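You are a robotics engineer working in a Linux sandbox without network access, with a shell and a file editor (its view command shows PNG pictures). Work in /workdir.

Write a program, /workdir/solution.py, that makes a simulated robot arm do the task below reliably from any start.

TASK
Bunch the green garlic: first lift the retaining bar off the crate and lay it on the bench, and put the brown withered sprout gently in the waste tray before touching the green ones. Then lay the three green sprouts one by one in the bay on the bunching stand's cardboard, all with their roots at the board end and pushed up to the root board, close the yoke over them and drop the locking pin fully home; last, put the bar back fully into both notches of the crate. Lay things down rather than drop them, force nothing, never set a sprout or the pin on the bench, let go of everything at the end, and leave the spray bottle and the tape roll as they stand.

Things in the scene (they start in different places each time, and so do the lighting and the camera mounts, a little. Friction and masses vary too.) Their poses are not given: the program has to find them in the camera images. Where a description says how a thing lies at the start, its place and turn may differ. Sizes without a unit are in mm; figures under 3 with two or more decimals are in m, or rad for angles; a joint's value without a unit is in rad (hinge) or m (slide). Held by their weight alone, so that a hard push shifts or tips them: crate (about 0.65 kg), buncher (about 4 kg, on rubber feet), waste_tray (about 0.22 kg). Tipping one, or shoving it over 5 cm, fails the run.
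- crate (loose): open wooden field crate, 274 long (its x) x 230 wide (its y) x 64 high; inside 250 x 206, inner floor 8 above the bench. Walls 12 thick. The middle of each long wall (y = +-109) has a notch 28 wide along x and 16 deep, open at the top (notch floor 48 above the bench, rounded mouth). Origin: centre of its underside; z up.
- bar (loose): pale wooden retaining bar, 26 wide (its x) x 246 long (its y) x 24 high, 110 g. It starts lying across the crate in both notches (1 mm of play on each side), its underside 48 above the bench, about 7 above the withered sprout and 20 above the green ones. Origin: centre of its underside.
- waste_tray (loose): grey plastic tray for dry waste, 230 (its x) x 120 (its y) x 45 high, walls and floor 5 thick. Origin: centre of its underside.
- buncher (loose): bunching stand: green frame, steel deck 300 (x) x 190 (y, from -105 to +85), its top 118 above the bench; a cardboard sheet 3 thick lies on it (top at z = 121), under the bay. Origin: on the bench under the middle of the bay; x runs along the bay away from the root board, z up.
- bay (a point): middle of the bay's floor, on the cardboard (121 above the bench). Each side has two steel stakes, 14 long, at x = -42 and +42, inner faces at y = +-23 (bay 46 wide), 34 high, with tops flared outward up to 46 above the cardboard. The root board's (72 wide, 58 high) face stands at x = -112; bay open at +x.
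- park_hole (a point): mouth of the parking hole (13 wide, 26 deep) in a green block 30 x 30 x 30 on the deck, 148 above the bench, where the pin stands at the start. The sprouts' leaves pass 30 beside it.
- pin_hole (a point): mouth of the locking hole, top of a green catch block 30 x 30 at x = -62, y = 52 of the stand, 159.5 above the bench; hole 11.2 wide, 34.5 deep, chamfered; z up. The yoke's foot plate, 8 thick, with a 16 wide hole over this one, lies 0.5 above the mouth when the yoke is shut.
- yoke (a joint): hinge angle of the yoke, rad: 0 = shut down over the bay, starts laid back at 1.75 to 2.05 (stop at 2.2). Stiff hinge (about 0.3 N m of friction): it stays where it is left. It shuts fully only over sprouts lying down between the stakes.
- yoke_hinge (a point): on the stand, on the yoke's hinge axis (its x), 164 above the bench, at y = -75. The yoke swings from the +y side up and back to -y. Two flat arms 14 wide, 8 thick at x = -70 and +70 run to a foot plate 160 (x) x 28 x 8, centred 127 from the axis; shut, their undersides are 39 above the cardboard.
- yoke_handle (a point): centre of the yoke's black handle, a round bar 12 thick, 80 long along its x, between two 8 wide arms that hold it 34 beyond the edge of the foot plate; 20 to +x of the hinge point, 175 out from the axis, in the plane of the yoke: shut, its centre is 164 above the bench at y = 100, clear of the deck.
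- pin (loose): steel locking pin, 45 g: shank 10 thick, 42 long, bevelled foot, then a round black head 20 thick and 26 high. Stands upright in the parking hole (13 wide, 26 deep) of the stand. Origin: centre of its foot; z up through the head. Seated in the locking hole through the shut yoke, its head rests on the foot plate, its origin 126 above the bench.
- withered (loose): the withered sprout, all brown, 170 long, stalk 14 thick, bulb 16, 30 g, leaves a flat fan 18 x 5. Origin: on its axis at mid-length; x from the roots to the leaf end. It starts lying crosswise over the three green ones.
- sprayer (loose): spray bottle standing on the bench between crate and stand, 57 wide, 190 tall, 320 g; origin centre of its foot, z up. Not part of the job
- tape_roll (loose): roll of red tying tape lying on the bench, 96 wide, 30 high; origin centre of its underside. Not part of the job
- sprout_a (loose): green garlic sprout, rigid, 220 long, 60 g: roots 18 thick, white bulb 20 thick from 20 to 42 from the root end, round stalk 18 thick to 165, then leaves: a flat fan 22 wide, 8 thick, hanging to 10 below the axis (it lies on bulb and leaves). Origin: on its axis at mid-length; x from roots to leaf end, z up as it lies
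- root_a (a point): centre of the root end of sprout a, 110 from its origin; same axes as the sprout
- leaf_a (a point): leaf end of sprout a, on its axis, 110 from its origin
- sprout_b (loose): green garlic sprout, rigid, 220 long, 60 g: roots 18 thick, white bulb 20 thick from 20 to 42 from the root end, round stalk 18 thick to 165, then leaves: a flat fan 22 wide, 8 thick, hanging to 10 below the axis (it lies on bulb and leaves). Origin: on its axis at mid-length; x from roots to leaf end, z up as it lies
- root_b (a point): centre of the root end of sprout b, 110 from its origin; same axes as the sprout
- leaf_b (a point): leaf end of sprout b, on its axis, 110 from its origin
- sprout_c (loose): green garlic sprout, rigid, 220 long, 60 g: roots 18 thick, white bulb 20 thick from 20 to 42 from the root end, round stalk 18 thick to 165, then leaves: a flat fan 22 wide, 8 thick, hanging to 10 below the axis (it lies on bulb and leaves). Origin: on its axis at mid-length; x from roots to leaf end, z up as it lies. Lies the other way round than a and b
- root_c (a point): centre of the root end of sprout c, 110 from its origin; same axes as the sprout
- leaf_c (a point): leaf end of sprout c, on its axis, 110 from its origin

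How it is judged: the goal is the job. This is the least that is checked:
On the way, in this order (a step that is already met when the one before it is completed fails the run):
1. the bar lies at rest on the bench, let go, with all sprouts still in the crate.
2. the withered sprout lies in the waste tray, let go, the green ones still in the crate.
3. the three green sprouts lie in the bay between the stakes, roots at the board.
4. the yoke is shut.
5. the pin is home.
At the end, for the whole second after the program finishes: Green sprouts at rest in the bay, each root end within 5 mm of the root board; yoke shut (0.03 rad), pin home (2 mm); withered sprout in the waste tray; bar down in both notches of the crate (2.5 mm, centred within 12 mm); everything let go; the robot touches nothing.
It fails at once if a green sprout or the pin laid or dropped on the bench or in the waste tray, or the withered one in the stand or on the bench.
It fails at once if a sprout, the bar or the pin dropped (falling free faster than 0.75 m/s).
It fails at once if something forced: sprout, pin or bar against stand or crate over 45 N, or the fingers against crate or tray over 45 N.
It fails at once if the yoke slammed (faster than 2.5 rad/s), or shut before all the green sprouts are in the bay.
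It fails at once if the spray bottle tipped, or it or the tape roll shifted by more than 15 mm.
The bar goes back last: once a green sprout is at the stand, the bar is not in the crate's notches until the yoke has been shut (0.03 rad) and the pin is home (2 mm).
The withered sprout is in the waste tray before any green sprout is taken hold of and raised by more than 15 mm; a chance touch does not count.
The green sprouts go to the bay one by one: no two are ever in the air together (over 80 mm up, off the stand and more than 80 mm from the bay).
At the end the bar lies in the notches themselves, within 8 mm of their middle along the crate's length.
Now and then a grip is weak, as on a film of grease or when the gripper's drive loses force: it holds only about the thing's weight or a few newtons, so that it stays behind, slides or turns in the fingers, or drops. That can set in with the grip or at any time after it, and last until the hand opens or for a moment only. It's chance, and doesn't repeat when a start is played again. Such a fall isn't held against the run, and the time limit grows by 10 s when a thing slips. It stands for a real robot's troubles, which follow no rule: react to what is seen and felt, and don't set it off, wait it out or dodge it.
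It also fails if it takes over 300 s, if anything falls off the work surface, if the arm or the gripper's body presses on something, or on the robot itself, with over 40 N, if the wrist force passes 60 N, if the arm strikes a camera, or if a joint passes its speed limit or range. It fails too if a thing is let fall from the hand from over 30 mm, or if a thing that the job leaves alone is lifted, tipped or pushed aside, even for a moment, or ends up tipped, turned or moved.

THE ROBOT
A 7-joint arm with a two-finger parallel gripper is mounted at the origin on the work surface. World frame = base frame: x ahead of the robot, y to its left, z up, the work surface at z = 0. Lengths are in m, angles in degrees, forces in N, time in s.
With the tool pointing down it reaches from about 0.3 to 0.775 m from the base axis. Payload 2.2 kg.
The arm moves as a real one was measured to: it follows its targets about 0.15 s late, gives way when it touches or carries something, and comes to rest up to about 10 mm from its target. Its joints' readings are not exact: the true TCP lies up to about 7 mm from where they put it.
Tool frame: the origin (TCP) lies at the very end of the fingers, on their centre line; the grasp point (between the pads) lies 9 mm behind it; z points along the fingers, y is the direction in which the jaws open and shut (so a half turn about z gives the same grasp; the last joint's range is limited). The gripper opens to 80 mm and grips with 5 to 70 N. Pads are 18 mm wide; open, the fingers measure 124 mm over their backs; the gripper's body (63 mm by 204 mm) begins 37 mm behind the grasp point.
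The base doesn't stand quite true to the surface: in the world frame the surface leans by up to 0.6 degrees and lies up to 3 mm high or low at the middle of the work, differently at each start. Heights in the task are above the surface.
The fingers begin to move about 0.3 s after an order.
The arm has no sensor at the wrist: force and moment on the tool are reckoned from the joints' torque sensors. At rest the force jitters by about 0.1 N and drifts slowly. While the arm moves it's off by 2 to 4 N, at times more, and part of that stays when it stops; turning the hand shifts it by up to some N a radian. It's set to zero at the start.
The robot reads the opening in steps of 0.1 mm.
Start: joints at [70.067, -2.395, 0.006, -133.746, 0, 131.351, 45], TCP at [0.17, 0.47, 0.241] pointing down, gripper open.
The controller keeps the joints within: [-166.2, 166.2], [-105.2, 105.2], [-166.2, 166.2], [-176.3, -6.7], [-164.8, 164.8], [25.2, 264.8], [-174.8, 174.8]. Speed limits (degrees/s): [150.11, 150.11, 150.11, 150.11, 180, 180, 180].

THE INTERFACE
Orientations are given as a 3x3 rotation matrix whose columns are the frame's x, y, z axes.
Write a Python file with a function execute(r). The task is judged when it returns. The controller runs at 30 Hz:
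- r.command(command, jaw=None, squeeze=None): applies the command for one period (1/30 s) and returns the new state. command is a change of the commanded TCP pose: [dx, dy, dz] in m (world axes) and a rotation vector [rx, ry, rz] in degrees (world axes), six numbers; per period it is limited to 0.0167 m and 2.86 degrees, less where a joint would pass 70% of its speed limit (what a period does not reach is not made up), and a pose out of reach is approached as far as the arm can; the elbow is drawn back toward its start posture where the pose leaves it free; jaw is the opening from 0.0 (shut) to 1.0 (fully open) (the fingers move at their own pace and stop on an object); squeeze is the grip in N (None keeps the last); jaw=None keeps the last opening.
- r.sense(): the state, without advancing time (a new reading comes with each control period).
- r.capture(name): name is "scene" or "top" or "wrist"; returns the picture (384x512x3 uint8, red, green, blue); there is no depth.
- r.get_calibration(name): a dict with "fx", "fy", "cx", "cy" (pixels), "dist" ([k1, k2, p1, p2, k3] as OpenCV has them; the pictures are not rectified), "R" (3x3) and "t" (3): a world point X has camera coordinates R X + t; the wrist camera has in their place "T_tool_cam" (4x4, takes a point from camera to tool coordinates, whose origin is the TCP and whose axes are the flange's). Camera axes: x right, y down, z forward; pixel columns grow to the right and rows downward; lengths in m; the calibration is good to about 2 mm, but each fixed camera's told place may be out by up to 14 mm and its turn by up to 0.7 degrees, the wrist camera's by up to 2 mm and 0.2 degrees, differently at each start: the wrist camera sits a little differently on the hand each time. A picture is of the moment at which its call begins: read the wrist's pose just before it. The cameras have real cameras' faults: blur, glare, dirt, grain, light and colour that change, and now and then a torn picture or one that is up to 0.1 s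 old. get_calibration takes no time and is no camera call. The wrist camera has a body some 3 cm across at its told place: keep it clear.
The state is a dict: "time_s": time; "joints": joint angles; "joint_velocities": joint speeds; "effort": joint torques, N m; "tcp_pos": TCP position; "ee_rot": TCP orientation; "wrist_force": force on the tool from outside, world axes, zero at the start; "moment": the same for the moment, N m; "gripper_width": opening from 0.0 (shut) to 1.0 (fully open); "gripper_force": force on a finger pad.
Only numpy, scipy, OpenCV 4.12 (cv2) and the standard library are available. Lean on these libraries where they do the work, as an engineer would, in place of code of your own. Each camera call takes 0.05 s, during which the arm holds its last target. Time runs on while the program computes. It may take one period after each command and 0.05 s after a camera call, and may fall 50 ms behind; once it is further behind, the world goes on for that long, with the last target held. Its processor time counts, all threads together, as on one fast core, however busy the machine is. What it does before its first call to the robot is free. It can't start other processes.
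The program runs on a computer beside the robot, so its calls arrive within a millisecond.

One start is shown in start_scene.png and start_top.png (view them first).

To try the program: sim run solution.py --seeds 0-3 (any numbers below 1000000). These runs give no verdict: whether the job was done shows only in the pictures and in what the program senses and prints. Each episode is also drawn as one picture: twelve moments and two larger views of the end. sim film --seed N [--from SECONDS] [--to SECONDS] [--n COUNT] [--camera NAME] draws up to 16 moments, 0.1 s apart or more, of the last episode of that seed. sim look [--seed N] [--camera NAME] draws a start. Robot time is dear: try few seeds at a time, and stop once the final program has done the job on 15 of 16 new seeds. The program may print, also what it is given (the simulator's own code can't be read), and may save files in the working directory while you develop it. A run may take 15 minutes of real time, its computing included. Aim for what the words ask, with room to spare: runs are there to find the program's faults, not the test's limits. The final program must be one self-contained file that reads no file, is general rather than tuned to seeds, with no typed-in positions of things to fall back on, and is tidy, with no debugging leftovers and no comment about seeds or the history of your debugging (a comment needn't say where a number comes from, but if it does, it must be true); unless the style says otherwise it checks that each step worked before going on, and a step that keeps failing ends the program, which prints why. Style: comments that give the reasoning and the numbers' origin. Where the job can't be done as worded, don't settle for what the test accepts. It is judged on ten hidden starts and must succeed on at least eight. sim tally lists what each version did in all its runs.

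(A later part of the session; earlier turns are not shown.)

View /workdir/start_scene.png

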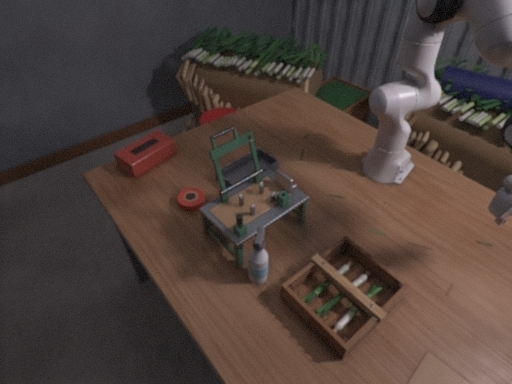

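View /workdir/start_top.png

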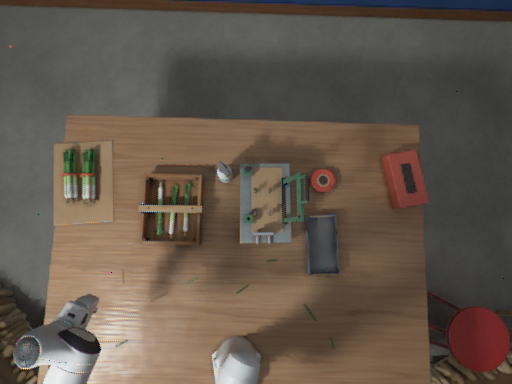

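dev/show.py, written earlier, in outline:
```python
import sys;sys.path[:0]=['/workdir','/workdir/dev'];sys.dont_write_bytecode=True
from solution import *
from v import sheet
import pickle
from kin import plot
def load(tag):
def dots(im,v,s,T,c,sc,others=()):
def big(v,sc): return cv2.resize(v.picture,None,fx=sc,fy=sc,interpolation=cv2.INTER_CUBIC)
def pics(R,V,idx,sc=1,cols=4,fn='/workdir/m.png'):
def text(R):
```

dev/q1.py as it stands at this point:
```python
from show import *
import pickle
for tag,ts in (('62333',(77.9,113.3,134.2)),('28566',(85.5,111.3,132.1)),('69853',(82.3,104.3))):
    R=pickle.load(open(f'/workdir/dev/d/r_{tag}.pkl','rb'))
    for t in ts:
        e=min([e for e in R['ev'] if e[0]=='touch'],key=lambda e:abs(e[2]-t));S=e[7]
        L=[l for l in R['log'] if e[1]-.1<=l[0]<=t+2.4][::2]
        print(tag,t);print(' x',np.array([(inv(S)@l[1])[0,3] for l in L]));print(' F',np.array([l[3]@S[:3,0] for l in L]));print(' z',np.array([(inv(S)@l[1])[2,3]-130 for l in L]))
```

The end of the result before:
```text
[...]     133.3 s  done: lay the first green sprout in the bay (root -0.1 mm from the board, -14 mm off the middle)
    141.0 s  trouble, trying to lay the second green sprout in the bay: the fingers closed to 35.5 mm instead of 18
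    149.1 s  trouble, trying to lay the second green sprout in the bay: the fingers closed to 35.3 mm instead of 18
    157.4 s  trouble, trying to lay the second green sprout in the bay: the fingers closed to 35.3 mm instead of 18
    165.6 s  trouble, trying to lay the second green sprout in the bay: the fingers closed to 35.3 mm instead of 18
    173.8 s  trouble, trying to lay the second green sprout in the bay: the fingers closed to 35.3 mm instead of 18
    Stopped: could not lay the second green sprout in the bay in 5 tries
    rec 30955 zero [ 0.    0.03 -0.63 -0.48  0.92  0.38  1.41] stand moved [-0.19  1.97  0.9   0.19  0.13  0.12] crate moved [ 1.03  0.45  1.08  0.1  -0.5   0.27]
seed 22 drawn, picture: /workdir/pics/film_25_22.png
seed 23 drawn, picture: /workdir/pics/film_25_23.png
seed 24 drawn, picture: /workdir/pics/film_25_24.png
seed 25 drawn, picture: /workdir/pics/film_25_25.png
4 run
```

```bash
cd /workdir/dev && cat > q3.py <<'E'
from show import *
import pickle
for tag in sys.argv[1:]:
    R=pickle.load(open(f'/workdir/dev/d/r_{tag}.pkl','rb'))
    for e in R['ev']:
        if e[0]!='grip':continue
        L=[l for l in R['log'] if e[2]-.2<=l[0]<=e[2]+1.6][::2];print(tag,round(e[2],1),e[3],'crate',(inv(e[8])@e[5])[:3,3])
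        print('   w',np.array([l[4] for l in L]));print('   f',np.array([l[5] for l in L]).round());print('   z',np.array([l[1][2,3]-e[5][2,3] for l in L]).round())
E
python3 q3.py 35311 38637 30955 | sed 's/  */ /g'
```

```bash
cd /workdir/dev && python3 show.py 35311 t | cut -c1-170 | sed -n '28,200p'; python3 show.py 35311 p 8 44
```

View /workdir/m.png

```text
35311 24.5 (26, 35) crate [ 0.2 -0.8 57.6]
 w [33.7 27.1 25.6 25.6 25.6 25.6 25.6 25.6 25.6 25.6 25.6 25.6 25.6 25.6 25.6 25.6 25.6 25.6 25.6 25.6 25.6 25.6 25.6 25.6 25.6 25.6]
 f [ 0. 0. 35. 35. 35. 35. 35. 35. 35. 35. 35. 35. 35. 35. 35. 35. 35. 35. 35. 35. 35. 35. 35. 35. 35. 35.]
 z [-0. -0. -0. 0. -0. 0. 0. 0. 3. 8. 16. 24. 31. 35. 39. 46. 47. 46. 46. 44. 42. 42. 43. 44. 44. 44.]
35311 39.1 (14, 30) crate [ 2.8 -1.3 28.5]
 w [21.9 15.7 13.1 13.1 13.1 13.1 13.1 13.1 13.1 13.1 13.1 13.1 13.1 13.1 13.1 13.1 13.1 13.1 13.1 13.1 13.1 16.1 17.6 18. 18. 18. 17. ]
 f [ 0. 0. 30. 30. 30. 30. 30. 30. 30. 30. 30. 30. 30. 30. 30. 30. 30. 30. 30. 30. 30. 0. 0. 0. 0. 0. 0.]
 z [ 0. 0. -0. 0. -0. 0. 0. 0. 1. 4. 8. 15. 21. 27. 33. 39. 45. 51. 57. 62. 68. 72. 75. 78. 80. 81. 80.]
35311 48.4 (14, 30) crate [ 5. -0. 27.5]
 w [21.9 15.7 13.1 13.1 13.3 13.7 13.7 13.7 13.7 13.7 11.3 3. 0.7 0.4 0.4 0.4 3.9 9.7 16.1 22.5 25.2 25.8 25.9 25.9 25.9 25.9 25.9 25.9]
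 f [ 0. 0. 30. 30. 17. 3. 2. 2. 2. 2. 2. 0. 0. 0. 0. 0. 0. 0. 0. 0. 0. 0. 0. 0. 0. 0. 0. 0.]
 z [-0. -0. -0. 0. -0. -0. -0. 0. 1. 4. 9. 16. 21. 26. 28. 28. 26. 25. 25. 25. 25. 25. 25. 25. 25. 25. 26. 30.]
35311 56.5 (14, 30) crate [10. 1.2 28.4]
 w [21.9 15.7 13.1 13.1 13.1 13.1 13.1 13.1 13.1 13.1 13.1 13.1 13.1 13.1 13.1 13.1 13.1 13.1 13.1 13.1 13.1 13.1 13.1 13.1 13.1 13.1 13.1]
 f [ 0. 0. 30. 30. 30. 30. 30. 30. 30. 30. 30. 30. 30. 30. 30. 30. 30. 30. 30. 30. 30. 30. 30. 30. 30. 30. 30.]
 z [-0. -0. -0. 0. -0. -0. 0. 0. 1. 4. 8. 14. 21. 27. 32. 38. 44. 51. 57. 62. 67. 71. 75. 78. 80. 80. 80.]
35311 91.7 (18, 30) crate [ -3.3 -54.3 12.5]
 w [25.8 19.7 17.1 17.1 17.1 17.1 17.1 17.1 17.1 17.1 17.1 17.1 17.1 17.1 17.1 17.1 17.1 17.1 17.1 17.1 17.1 17.1 17.1 17.1 17.1 17.1 17.1]
 f [ 0. 0. 30. 30. 30. 30. 30. 30. 30. 30. 30. 30. 30. 30. 30. 30. 30. 30. 30. 30. 30. 30. 30. 30. 30. 30. 30.]
 z [ 1. 0. -0. 0. -0. 0. 0. 0. 0. 3. 8. 14. 20. 26. 33. 39. 44. 50. 56. 62. 68. 72. 75. 77. 79. 80. 81.]
35311 112.4 (18, 30) crate [ -17. -366.2 123.5]
 w [25.8 19.7 17.1 17.1 17.1 17.1 17.1 17.1 17.1 17.1 17.1 17.1 17.1 17.1 17.1 17.1 17.1 17.1 17.1 17.1 17.1 17.1 17.1 17.1 17.1 17.1 17.1]
 f [ 0. 0. 30. 30. 30. 30. 30. 30. 30. 30. 30. 30. 30. 30. 30. 30. 30. 30. 30. 30. 30. 30. 30. 30. 30. 30. 30.]
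 z [-0. 0. 0. 0. 0. 0. -0. 0. 1. 4. 9. 15. 21. 27. 33. 39. 45. 51. 57. 62. 68. 72. 75. 78. 80. 81. 81.]
35311 134.4 (18, 30) crate [ 5.3 54.4 11.3]
 w [22.8 17.3 17.1 17.1 17.1 17.1 17.1 17.1 17.1 17.1 17.1 17.1 17.1 17.1 17.1 17.1 17.1 17.1 17.1 17.1 17.1 17.1 17.1 17.1 17.1 17.1 17.1]
 f [ 0. 30. 30. 30. 30. 30. 30. 30. 30. 30. 30. 30. 30. 30. 30. 30. 30. 30. 30. 30. 30. 30. 30. 30. 30. 30. 30.]
 z [ 0. -0. 0. -0. -0. -0. 0. 0. 2. 7. 12. 18. 23. 30. 36. 42. 48. 53. 59. 65. 70. 74. 76. 79. 80. 81. 81.]
35311 158.5 (18, 30) crate [-4.7 -7.5 11.9]
 w [23.9 17.4 17.1 17.1 17.1 17.1 17.1 17.1 17.1 17.1 17.1 17.1 17.1 17.1 17.1 17.1 17.1 17.1 17.1 17.1 17.1 17.1 17.1 17.1 17.1 17.1 17.1]
 f [ 0. 27. 30. 30. 30. 30. 30. 30. 30. 30. 30. 30. 30. 30. 30. 30. 30. 30. 30. 30. 30. 30. 30. 30. 30. 30. 30.]
 z [ 0. -0. -0. 0. -0. 0. -0. 0. 1. 3. 8. 14. 20. 26. 33. 39. 45. 50. 56. 62. 68. 72. 75. 78. 79. 80. 81.]
38637 24.3 (26, 35) crate [ -1.3 -13.4 57.9]
 w [33.7 27.1 25.6 25.6 25.6 25.6 25.6 25.6 25.6 25.6 25.6 25.6 25.6 25.6 25.6 25.6 25.6 25.6 25.6 25.6 25.6 25.6 25.6 25.6 25.6 25.6 25.6]
 f [ 0. 0. 35. 35. 35. 35. 35. 35. 35. 35. 35. 35. 35. 35. 35. 35. 35. 35. 35. 35. 35. 35. 35. 35. 35. 35. 35.]
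 z [ 0. -0. -0. 0. -0. -0. 0. 1. 4. 10. 17. 25. 31. 36. 40. 46. 46. 46. 46. 45. 43. 42. 43. 44. 44. 44. 43.]
38637 39.4 (14, 30) crate [ -2.7 -38.7 27.6]
 w [21.9 15.7 13.1 13.1 13.3 13.7 13.9 13.9 13.9 13.9 13.7 4.6 1.2 0.4 0.4 0.4 1.6 6.6 12.8 19.4 24.3 25.6 25.9 25.9 25.9 25.9 25.9 25.9]
 f [ 0. 0. 30. 30. 17. 2. 2. 2. 2. 2. 2. 0. 0. 0. 0. 0. 0. 0. 0. 0. 0. 0. 0. 0. 0. 0. 0. 0.]
 z [ 0. -0. -0. 0. 0. 0. 0. 0. 1. 4. 9. 15. 21. 26. 30. 32. 30. 29. 28. 28. 28. 28. 28. 28. 28. 28. 28. 29.]
38637 47.4 (14, 30) crate [ 4. -37.9 28.4]
 w [21.9 15.7 13.1 13.1 13.3 13.9 13.9 13.9 13.9 13.9 12.8 4.2 1. 0.4 0.4 0.4 1.6 6.6 12.8 19.4 24.3 25.6 25.9 25.9 25.9 25.9 25.9 25.9]
 f [ 0. 0. 30. 30. 17. 2. 1. 1. 1. 1. 1. 0. 0. 0. 0. 0. 0. 0. 0. 0. 0. 0. 0. 0. 0. 0. 0. 0.]
 z [-0. -0. -0. 0. -0. -0. 0. 0. 1. 4. 9. 15. 21. 26. 30. 31. 30. 29. 28. 28. 28. 28. 28. 28. 28. 28. 28. 30.]
38637 55.3 (14, 30) crate [ 10.5 -37.8 27.7]
 w [21.9 15.7 13.1 13.1 13.1 13.1 13.1 13.1 13.1 13.1 13.1 13.1 13.1 13.1 13.1 13.1 13.1 13.1 13.1 13.1 13.1 13.1 13.1 13.1 13.1 13.1 13.1]
 f [ 0. 0. 30. 30. 30. 30. 30. 30. 30. 30. 30. 30. 30. 30. 30. 30. 30. 30. 30. 30. 30. 30. 30. 30. 30. 30. 30.]
 z [ 0. 0. -0. 0. 0. 0. 0. 0. 1. 4. 8. 14. 21. 26. 33. 39. 45. 51. 57. 62. 68. 72. 75. 78. 80. 81. 81.]
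38637 91.3 (18, 30) crate [-12. 55.9 12.4]
 w [25.9 19.7 17.1 17.1 17.1 17.1 17.1 17.1 17.1 17.1 17.1 17.1 17.1 17.1 17.1 17.1 17.1 17.1 17.1 17.1 17.1 17.1 17.1 17.1 17.1 17.1 17.1]
 f [ 1. 0. 30. 30. 30. 30. 30. 30. 30. 30. 30. 30. 30. 30. 30. 30. 30. 30. 30. 30. 30. 30. 30. 30. 30. 30. 30.]
 z [ 0. 0. 0. 0. -0. -0. -0. 0. 1. 4. 9. 14. 20. 26. 33. 39. 45. 50. 56. 62. 68. 72. 75. 78. 80. 81. 81.]
30955 24.7 (26, 35) crate [-2.8 2.6 58.3]
 w [33.7 27.1 25.6 25.6 25.6 25.8 25.8 25.8 25.8 25.8 21.3 8.2 2.1 0.4 0.4 0.4 3.9 9.7 16.1 22.5 25.2 25.8 25.9 25.9 25.9 25.9 25.9 25.9]
 f [ 0. 1. 35. 35. 35. 7. 6. 6. 6. 6. 1. 0. 0. 0. 0. 0. 0. 0. 0. 0. 0. 0. 0. 0. 0. 0. 0. 0.]
 z [ 0. 0. 0. 0. 0. -0. 0. 1. 3. 9. 17. 24. 31. 35. 36. 35. 34. 34. 34. 33. 33. 33. 33. 33. 33. 32. 33. 38.]
30955 37.4 (26, 35) crate [-1. 1.5 57.6]
 w [33.7 27.1 25.6 25.6 25.6 25.6 25.6 25.6 25.6 25.6 25.6 25.6 25.6 25.6 25.6 25.6 25.6 25.6 25.6 25.6 25.6 25.6 25.6 25.6 25.6 25.6 26.7]
 f [ 0. 0. 35. 35. 35. 35. 35. 35. 35. 35. 35. 35. 35. 35. 35. 35. 35. 35. 35. 35. 35. 35. 35. 35. 35. 35. 0.]
 z [ 0. -0. 0. 0. 0. -0. 0. 1. 4. 10. 17. 25. 32. 36. 40. 46. 47. 47. 46. 45. 43. 42. 43. 44. 44. 44. 43.]
30955 52.6 (26, 35) crate [-84.1 49.8 62.5]
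 w [33.7 27.1 25.8 25.8 25.8 25.8 25.8 25.8 25.8 25.8 25.8 25.8 25.8 25.8 25.8 25.8 25.8 25.8 25.8 25.8 25.8 25.8 25.8 25.8 25.8 25.8]
 f [ 0. 0. 34. 34. 34. 34. 34. 34. 34. 34. 34. 34. 34. 34. 34. 34. 34. 34. 34. 34. 34. 34. 34. 34. 34. 34.]
 z [ 0. -0. -0. 0. -0. 0. 0. 2. 5. 11. 18. 25. 31. 37. 41. 46. 46. 46. 47. 49. 55. 64. 70. 72. 68. 66.]
30955 67.5 (14, 30) crate [ -1.4 -12.1 27.7]
 w [21.9 15.7 13.1 13.1 13.1 13.1 13.1 13.1 13.1 13.1 13.1 13.1 13.1 13.1 13.1 13.1 13.1 13.1 13.1 13.1 13.1 13.1 13.1 13.1 13.1 13.1 13.1]
 f [ 0. 0. 30. 30. 30. 30. 30. 30. 30. 30. 30. 30. 30. 30. 30. 30. 30. 30. 30. 30. 30. 30. 30. 30. 30. 30. 30.]
 z [-0. -0. -0. 0. -0. -0. 0. 0. 1. 4. 9. 15. 21. 27. 33. 39. 45. 51. 57. 62. 67. 72. 75. 78. 80. 81. 80.]
30955 95.2 (18, 30) crate [ 1.3 -63.5 12.9]
 w [25.8 19.7 17.1 17.1 17.1 17.7 17.7 17.9 17.7 17.7 17.3 8. 1.9 0.4 0.4 0.4 1.6 6.6 12.8 19.4 24.3 25.6 25.9 25.9 25.9 25.9 25.9 25.9]
 f [ 0. 1. 30. 30. 30. 4. 1. 1. 1. 1. 1. 0. 0. 0. 0. 0. 0. 0. 0. 0. 0. 0. 0. 0. 0. 0. 0. 0.]
 z [ 1. 0. -0. 0. 0. 0. 0. 0. 0. 3. 7. 14. 20. 26. 30. 32. 30. 29. 29. 30. 29. 29. 29. 29. 29. 29. 29. 29.]
30955 103.7 (18, 30) crate [ 1.9 -64.9 12.8]
 w [25.8 19.7 17.1 17.1 17.1 17.1 17.1 17.1 17.1 17.1 17.1 17.1 17.1 17.1 17.1 17.1 17.1 17.1 17.1 17.1 18.3 21.2 21.9 22.1 22.1 22.2 18.8]
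 f [ 0. 0. 30. 30. 30. 30. 30. 30. 30. 30. 30. 30. 30. 30. 30. 30. 30. 30. 30. 30. 0. 0. 0. 0. 0. 0. 0.]
 z [ 1. 0. -0. 0. 0. 0. 0. 0. 0. 3. 8. 14. 20. 26. 32. 39. 45. 50. 56. 62. 67. 72. 76. 78. 80. 81. 81.]
30955 116.1 (18, 30) crate [ 2.8 54.7 11.7]
 w [25.8 19.7 17.1 17.1 17.1 17.1 17.1 17.1 17.1 17.1 17.1 17.1 17.1 17.1 17.1 17.1 17.1 17.1 17.1 17.1 17.1 17.1 17.1 17.1 17.1 17.1 17.1]
 f [ 0. 0. 30. 30. 30. 30. 30. 30. 30. 30. 30. 30. 30. 30. 30. 30. 30. 30. 30. 30. 30. 30. 30. 30. 30. 30. 30.]
 z [ 0. 0. -0. 0. -0. 0. -0. 0. 1. 4. 9. 15. 21. 26. 33. 40. 45. 51. 56. 62. 68. 72. 75. 78. 80. 81. 81.]
```

```text
  16.3       search find [0.61]
  16.6     choose move the arm n=1 room=100.0/15 cpu=0.02 2
  20.7   fit take_bar #8 q=0.69 d=[ 0.3 -0.7 -0.6  0.1  0.  -0.1] p=[557.7 252.6  47.4]
  20.7       search take_bar [0.99]
  24.5 grip 0.7s (26, 35) None w=25.6 stand[ 34.1 367.1  57.6] crate[ 0.2 -0.8 57.6]
  25.2     choose lay the bar down n=28 room=39.6/30 cpu=0.07 (-190, 180)
  25.2     choose move the arm n=1 room=26.2/15 cpu=0.03 2
  29.4 touch 1.7s (array([-0., -0., -1.]), 27) True w=25.6 stand[-147.6  556.1    8.6] crate[-189.4  180.3    8.9]
  30.8     choose move the arm n=1 room=43.6/15 cpu=0.01 2
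  32.6   fit bar_off #9 q=0.74 d=[-0.5 -0.3 -0.8  0.   0.  -0. ] p=[361.5 427.   -0. ]
  32.6     choose reach into the tray n=1 room=22.0/0 cpu=0.02 (0, 0, 0, 0, 0, 0)
  32.6     choose move the arm n=1 room=100.0/15 cpu=0.01 2
  34.7   fit see_crate #10 q=0.39 d=[ 0.5  0.4  0.1 -0.1 -0.  -0. ] p=[557.5 253.5   0.1]
  34.7   fit see_withered #10 q=0.53 d=[-0.1 -0.6  0.   0.   0.  -0.1] p=[559.5 252.4  34.1]
  34.7     choose grip the sprout n=1 room=23.9/2 cpu=0.02 (0, 0, 0, 0)
  34.7     choose move the arm n=1 room=74.2/15 cpu=0.01 2
  34.7       search see_crate [0.26]
  34.7       search see_withered [-0.0]
  38.5 touch 1.3s (array([-0., -0., -1.]), np.float64(20.401920551720195)) False w=28.0 stand[ 36.6 367.   28.4] crate[ 2.2 -1.2 28.3]
  39.1 grip 0.6s (14, 30) None w=13.1 stand[ 37.2 366.9  28.5] crate[ 2.8 -1.3 28.5]
  40.8   fit see_load #11 q=0.09 d=[-0.  -0.  -0.1  0.  -0.1 -0. ] p=[560.2 251.9 114.1]
  40.8   fit see_load #11 q=0.22 d=[-0.3 -0.  -2.6  0.  -1.1 -0. ] p=[560.4 253.6 112.1]
  40.8     choose reach into the tray n=1 room=22.0/0 cpu=0.02 (0, 0, 0, 0, 0, np.float64(0.16365184314764747))
  40.8     choose move the arm n=1 room=53.2/15 cpu=0.02 2
  40.8     choose move the arm n=2 room=95.9/15 cpu=0.05 4
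  40.8     choose move the arm n=1 room=71.0/15 cpu=0.02 2
  42.3     choose reach into the tray n=1 room=22.0/0 cpu=0.02 (0, 0, 0, 0, 0, 0)
  42.3     choose move the arm n=1 room=100.0/15 cpu=0.00 2
  43.8   fit see_crate #12 q=0.39 d=[0.1 0.  0.  0.  0.  0. ] p=[557.6 253.6   0.1]
  43.8   fit see_withered #12 q=0.51 d=[-0.2 -0.7 -0.   0.  -0.   0.1] p=[562.2 253.5  34.1]
  43.8     choose grip the sprout n=1 room=21.8/2 cpu=0.02 (0, 0, 0, 0)
  43.8     choose move the arm n=1 room=74.3/15 cpu=0.01 2
  43.8       search see_crate [0.26]
  43.8       search see_withered [0.02]
  47.8 touch 1.3s (array([-0., -0., -1.]), np.float64(20.64413731197834)) False w=28.0 stand[ 39.3 368.   27.5] crate[ 4.8 -0.1 27.4]
  48.4 grip 0.6s (14, 30) None w=13.1 stand[ 39.5 368.1  27.6] crate[ 5.  -0.  27.5]
  50.1     choose reach into the tray n=1 room=22.0/0 cpu=0.02 (0, 0, 0, 0, 0, 0)
  50.1     choose move the arm n=1 room=74.8/15 cpu=0.02 2
  52.0   fit see_crate #13 q=0.39 d=[ 0.  -0.1 -0.  -0.   0.1 -0. ] p=[557.7 253.5   0.1]
  52.0   fit see_withered #13 q=0.52 d=[-0.5 -0.4 -0.   0.   0.   0.1] p=[566.7 254.6  34. ]
  52.0     choose grip the sprout n=1 room=18.5/2 cpu=0.02 (0, 0, 0, 0)
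  52.0     choose move the arm n=1 room=73.5/15 cpu=0.01 2
  52.0       search see_crate [0.27]
  52.0       search see_withered [0.05]
  56.0 touch 1.3s (array([-0., -0., -1.]), np.float64(20.658360026345044)) False w=28.0 stand[ 43.3 368.5  27.3] crate[ 8.6  0.6 27.3]
  56.5 grip 0.6s (14, 30) None w=13.1 stand[ 44.7 369.1  28.4] crate[10.   1.2 28.4]
  58.3   fit see_load #14 q=0.49 d=[ 0.5  0.3  0.1  0.  -1.3  0.2] p=[566.9 254.3 114.3]
  58.3   fit see_load #14 q=0.50 d=[ 0.6  0.4  0.1 -0.   8.5  0.1] p=[566.9 254.3 114.2]
  58.3     choose reach into the tray n=1 room=22.0/0 cpu=0.02 (0, 0, 0, 0, 0, np.float64(0.6697809367516925))
  58.3     choose move the arm n=1 room=53.5/15 cpu=0.02 2
  58.3     choose move the arm n=2 room=96.2/15 cpu=0.06 4
  58.3     choose move the arm n=1 room=70.3/15 cpu=0.02 2
  72.0   fit see_load #15 q=0.58 d=[ 0.5  0.5 -0.8  0.  -1.6  0.1] p=[ 321.  -466.7  122.9]
  76.2 touch 1.6s (array([-0., -0., -1.]), np.float64(19.24054740006877)) True w=13.1 stand[-178.9 -264.     5.5] crate[-186.4 -640.7    4.6]
  78.9     choose move the arm n=1 room=84.6/15 cpu=0.01 2
  80.5   fit see_withered #16 q=0.77 d=[ 0.5  0.5  0.  -0.  -0.   0.6] p=[ 391.5 -391.5   14.9]
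  80.5     choose move the arm n=5 room=31.2/15 cpu=0.30 4
  80.5       search see_withered [-0.07]
  86.8   fit see_crate #17 q=0.48 d=[ 0.1 -0.5 -0.2 -0.1 -0.3  0. ] p=[557.8 253.   -0.1]
  86.8   fit sprouts_in_crate #17 q=0.68 d=[-0.3  0.1 -0.   0.  -0.  -0.1] p=[557.3 199.2  18.2]
  86.8   fit sprouts_in_crate #17 q=0.65 d=[ 1.   0.5 -0.1  0.  -0.   1.8] p=[554.9 251.5  17.9]
  86.8   fit sprouts_in_crate #17 q=0.71 d=[-1.   0.2 -0.1 -0.  -0.  -0.1] p=[559.1 305.   17.5]
  86.8     choose lay a sprout in the bay n=1 room=4.4/2 cpu=0.03 (13, -2)
  86.8     choose grip the sprout n=17 room=5.2/2 cpu=0.17 (-2, 12, 0, 0)
  86.8     choose move the arm n=1 room=24.0/15 cpu=0.02 2
  86.8       search see_crate [0.35]
  86.8       search sprouts_in_crate [1.16, 1.16, 1.1]
  91.1 touch 1.3s (array([-0., -0., -1.]), np.float64(20.74194795375818)) False w=32.0 stand[ 28.  313.1  12.8] crate[ -4.3 -54.9  12.8]
  91.7 grip 0.6s (18, 30) None w=17.1 stand[ 29.1 313.6  12.6] crate[ -3.3 -54.3  12.5]
  93.4   fit see_load #18 q=0.70 d=[-1.2  0.3 -0.7  0.   5.3  0.2] p=[554.6 199.8  97.7]
  93.4     choose lay a sprout in the bay n=1 room=4.4/2 cpu=0.03 (13, np.float64(-0.9938991661397267))
  93.4     choose move the arm n=1 room=45.1/15 cpu=0.02 2
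  93.4     choose move the arm n=1 room=35.7/15 cpu=0.01 2
  93.4     choose move the arm n=1 room=35.3/15 cpu=0.01 2
  93.4     choose move the arm n=1 room=23.6/15 cpu=0.02 2
  98.4     choose move the arm n=1 room=45.5/15 cpu=0.02 2
 100.8   fit see_crate #19 q=0.47 d=[ 0.1 -0.   0.3 -0.  -0.1  0. ] p=[557.9 253.    0.2]
 100.8   fit sprouts_in_crate #19 q=0.68 d=[ 1.   0.6 -0.1  0.  -0.   1.8] p=[555.  251.5  18.2]
 100.8   fit sprouts_in_crate #19 q=0.71 d=[ 0.7  0.3 -0.   0.   0.  -0.1] p=[559.5 304.9  17.8]
 100.8   fit sprouts_in_crate #19 q=0.17 d=[-0.1 -0.5  0.  -0.  -0.  -1. ] p=[563.3 266.8  18.1]
 100.8     choose move the arm n=1 room=41.8/15 cpu=0.02 2
 100.8       search see_crate [0.33]
 100.8       search sprouts_in_crate [1.16, 1.09, 0.7]
 103.4   fit see_stand #20 q=0.61 d=[0.5 0.4 0.4 0.1 0.  0. ] p=[ 551.  -115.8    1.7]
 103.4   fit see_in_bay #20 q=0.60 d=[-0.2 -0.1 -0.3  0.  -0.1  0.1] p=[ 564.7 -110.7  132.3]
 103.4     choose move the arm n=1 room=52.9/15 cpu=0.01 2
 103.4       search see_in_bay [1.17]
 105.0     choose move the arm n=1 room=84.3/15 cpu=0.01 2
 106.5   fit find_fallen #22 q=0.62 d=[ 0.4 -2.2  1.5  0.   0.3 -0.9] p=[ 564.4 -111.4  132.5]
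 106.5   fit find_fallen #22 q=0.62 d=[-0.3  0.1 -0.4  0.   0.8  0. ] p=[ 564.1 -111.3  132.1]
 106.5     choose lay a sprout in the bay n=1 room=4.4/2 cpu=0.03 (13, -2)
 106.5     choose grip the sprout n=34 room=3.6/2 cpu=0.22 (-11, 9, 0, 0)
 106.5     choose move the arm n=9 room=0.2/0 cpu=0.12 2
 106.5       search find_fallen [0.97]
 106.5       search find_fallen [0.98]
 106.5       search find_fallen [1.02]
 106.5       search find_fallen [1.01]
 106.5       search find_fallen [0.95]
 111.8 touch 1.3s (array([-0., -0., -1.]), np.float64(20.578311740294268)) False w=32.0 stand[  1.2   3.4 124.5] crate[ -17.3 -365.6  123.3]
 112.4 grip 0.6s (18, 30) None w=17.1 stand[  1.4   2.8 124.6] crate[ -17.  -366.2  123.5]
 114.1   fit see_load #23 q=0.66 d=[-1.7  0.2 -2.2  0.   4.9  0.3] p=[ 562.1 -111.4  210.7]
 114.1     choose lay a sprout in the bay n=4 room=-2.6/2 cpu=0.12 (13, np.float64(-10.624578263377657))
 114.1     choose move the arm n=1 room=9.6/-3 cpu=0.01 2
 115.8   fit see_load #24 q=0.69 d=[-1.5  0.3 -2.1  0.   3.3  0.2] p=[556.8 -97.2 238.9]
 115.8   fit see_stand #24 q=0.64 d=[ 0.5 -0.5 -0.2  0.  -0.1 -0.1] p=[ 551.5 -116.2    1.4]
 119.3 touch 1.3s (array([-1. , -0.1,  0. ]), 14) True w=17.1 stand[-14.3 -12.7 135.5] crate[ -31.6 -382.9  134.1]
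 120.5 touch 1.2s (array([-0., -0., -1.]), np.float64(17.0)) True w=17.1 stand[-14.2 -14.7 124.7] crate[ -31.5 -384.9  123.3]
 122.5     choose move the arm n=1 room=27.2/15 cpu=0.01 2
 124.1   fit see_stand #25 q=0.59 d=[-0.4  0.3  0.7 -0.  -0.   0.1] p=[ 551.1 -116.     2.1]
 124.1   fit see_in_bay #25 q=0.61 d=[ 0.1 -1.  -0.2  0.  -0.2 -0.2] p=[ 551.2 -129.9  132.9]
 124.1     choose move the arm n=1 room=56.5/15 cpu=0.03 2
 124.1       search see_in_bay [1.23]
 126.9   fit see_crate #26 q=0.46 d=[-0.  -0.  -0.2 -0.1  0.   0. ] p=[557.9 253.    0.1]
 126.9   fit sprouts_in_crate #26 q=0.61 d=[ 1.   0.6 -0.1  0.  -0.   0.1] p=[555.  251.6  18. ]
 126.9   fit sprouts_in_crate #26 q=0.72 d=[ 0.8  0.3 -0.   0.   0.  -0.2] p=[559.4 304.9  17.6]
 126.9     choose lay a sprout in the bay n=1 room=8.1/2 cpu=0.02 (18, -2)
 126.9     choose grip the sprout n=9 room=3.5/2 cpu=0.09 (-2, 9, 0, 0)
 126.9     choose move the arm n=1 room=25.9/15 cpu=0.05 2
 126.9       search see_crate [0.32]
 126.9       search sprouts_in_crate [1.16, 1.09]
 133.8 touch 1.4s (array([-0., -0., -1.]), np.float64(20.03815197296513)) False w=32.0 stand[ 42.2 420.1  10.3] crate[ 5.7 52.9 11.9]
 134.4 grip 0.6s (18, 30) None w=17.1 stand[ 41.9 421.7   9.6] crate[ 5.3 54.4 11.3]
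 136.1   fit see_load #27 q=0.77 d=[-1.6  0.2 -1.7  0.   1.7  0.4] p=[560.6 306.   96.5]
 136.1     choose lay a sprout in the bay n=1 room=8.0/2 cpu=0.03 (18, np.float64(-2.0678664245924665))
 136.1     choose move the arm n=1 room=34.4/15 cpu=0.05 2
 136.1     choose move the arm n=1 room=40.1/15 cpu=0.02 2
 136.1     choose move the arm n=1 room=37.7/15 cpu=0.01 2
 136.1     choose move the arm n=1 room=30.2/15 cpu=0.02 2
 143.2   fit see_load #28 q=0.73 d=[-0.8  0.2 -1.5  0.   2.   0.4] p=[557.2 -96.3 239.4]
 143.2   fit see_stand #28 q=0.62 d=[ 0.6 -0.4 -0.5  0.   0.  -0.1] p=[ 551.8 -116.4    1.6]
 146.0 touch 0.9s (array([-1. , -0.1,  0. ]), 14) True w=17.1 stand[ -4.6   9.4 141.9] crate[ -23.  -360.7  140.6]
 147.2 touch 1.2s (array([-0., -0., -1.]), np.float64(19.0)) True w=17.1 stand[ -4.6   9.5 130.5] crate[ -23.  -360.5  129.2]
 149.2     choose move the arm n=1 room=32.5/15 cpu=0.01 2
 150.8   fit see_stand #29 q=0.59 d=[-0.3  0.2  0.1  0.   0.   0.1] p=[ 551.4 -116.2    1.7]
 150.8   fit see_in_bay #29 q=0.68 d=[ 0.1 -0.2 -0.1  0.   0.1 -0.5] p=[ 548.8 -105.5  132.6]
 150.8     choose move the arm n=1 room=57.0/15 cpu=0.03 2
 150.8       search see_in_bay [1.17]
 153.6   fit see_crate #30 q=0.47 d=[ 0.  -0.   0.   0.1 -0.  -0. ] p=[557.9 252.9   0.1]
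 153.6   fit sprouts_in_crate #30 q=0.61 d=[ 1.  -1.3 -0.1  0.  -0.   0.2] p=[555.  251.7  18.1]
 153.6     choose lay a sprout in the bay n=6 room=4.5/2 cpu=0.10 (12, -2)
 153.6     choose grip the sprout n=12 room=3.8/2 cpu=0.06 (-2, 6, -7, 0)
 153.6     choose move the arm n=1 room=45.6/15 cpu=0.02 2
 153.6       search see_crate [0.31]
 153.6       search sprouts_in_crate [1.15]
 157.7 touch 1.3s (array([-0., -0., -1.]), np.float64(20.56325444250492)) False w=46.1 stand[ 29.1 359.3  10.6] crate[-4.6 -8.6 11.7]
 158.5 grip 0.8s (18, 30) None w=17.1 stand[ 29.1 360.5  10.8] crate[-4.7 -7.5 11.9]
 160.2   fit see_load #31 q=0.75 d=[-0.8  0.2 -1.   0.   3.2  0.3] p=[553.7 246.   97.8]
 160.2     choose lay a sprout in the bay n=3 room=4.5/2 cpu=0.07 (12, np.float64(-1.695173975270336))
 160.2     choose move the arm n=1 room=44.4/15 cpu=0.02 2
 160.2     choose move the arm n=1 room=38.8/15 cpu=0.02 2
 160.2     choose move the arm n=1 room=37.1/15 cpu=0.01 2
 160.2     choose move the arm n=1 room=21.7/15 cpu=0.02 2
 164.6   fit see_load #32 q=0.52 d=[-0.1  0.  -0.5  0.   1.4 -0. ] p=[558.4 -97.4 240.9]
 164.6   fit see_stand #32 q=0.65 d=[ 0.4  0.3 -0.2  0.  -0.  -0.1] p=[ 551.8 -115.8    1.5]
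 167.6 touch 1.1s (array([-1. , -0.1,  0. ]), 14) True w=17.1 stand[ -5.6  -2.9 152.5] crate[ -23.2 -372.6  151.4]
 168.8 touch 1.2s (array([-0., -0., -1.]), np.float64(19.0)) True w=17.1 stand[ -5.6  -3.2 143. ] crate[ -23.2 -372.8  141.8]
 170.7     choose move the arm n=1 room=25.5/15 cpu=0.01 2
 172.4   fit see_stand #33 q=0.59 d=[-0.3 -0.1  0.2 -0.   0.   0. ] p=[ 551.5 -116.     1.7]
 172.4   fit see_in_bay #33 q=0.29 d=[-0.4  0.7 -0.1  0.  -0.2 -0.2] p=[ 549.1 -112.9  147.7]
 172.4       search see_in_bay [0.84]
 172.9     choose move the arm n=1 room=61.0/15 cpu=0.03 2
 175.5   fit see_crate #34 q=0.47 d=[ 0.1 -0.  -0.1  0.   0.  -0. ] p=[558.  252.9   0.1]
 175.5   fit sprouts_in_crate #34 q=0.21 d=[ 0.  -0.3 -0.  -0.  -0.   0.1] p=[562.8 288.9  17.8]
 175.5     choose move the arm n=1 room=41.8/15 cpu=0.03 2
 175.5       search see_crate [0.32]
 175.5       search sprouts_in_crate [0.5]
 178.0   fit see_stand #35 q=0.60 d=[-0.4  0.1 -0.  -0.   0.   0. ] p=[ 551.1 -115.9    1.7]
 178.0   fit see_in_bay #35 q=0.29 d=[-0.4  0.8 -0.1  0.  -0.1 -0.3] p=[ 548.8 -112.6  147.7]
 178.0     choose move the arm n=1 room=51.4/15 cpu=0.01 2
 178.0       search see_in_bay [0.84]
 180.0     choose move the arm n=1 room=80.0/15 cpu=0.01 2
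 181.4   fit find_fallen #37 q=0.95 d=[ 0.  -3.  -0.3 -0.   0.  -1.3] p=[ 698.8 -162.2   49.7]
 181.4   fit find_fallen #37 q=0.00 d=[-0.  0.  0.  0.  0.  0.] p=[ 698.8 -162.2   49.7]
```

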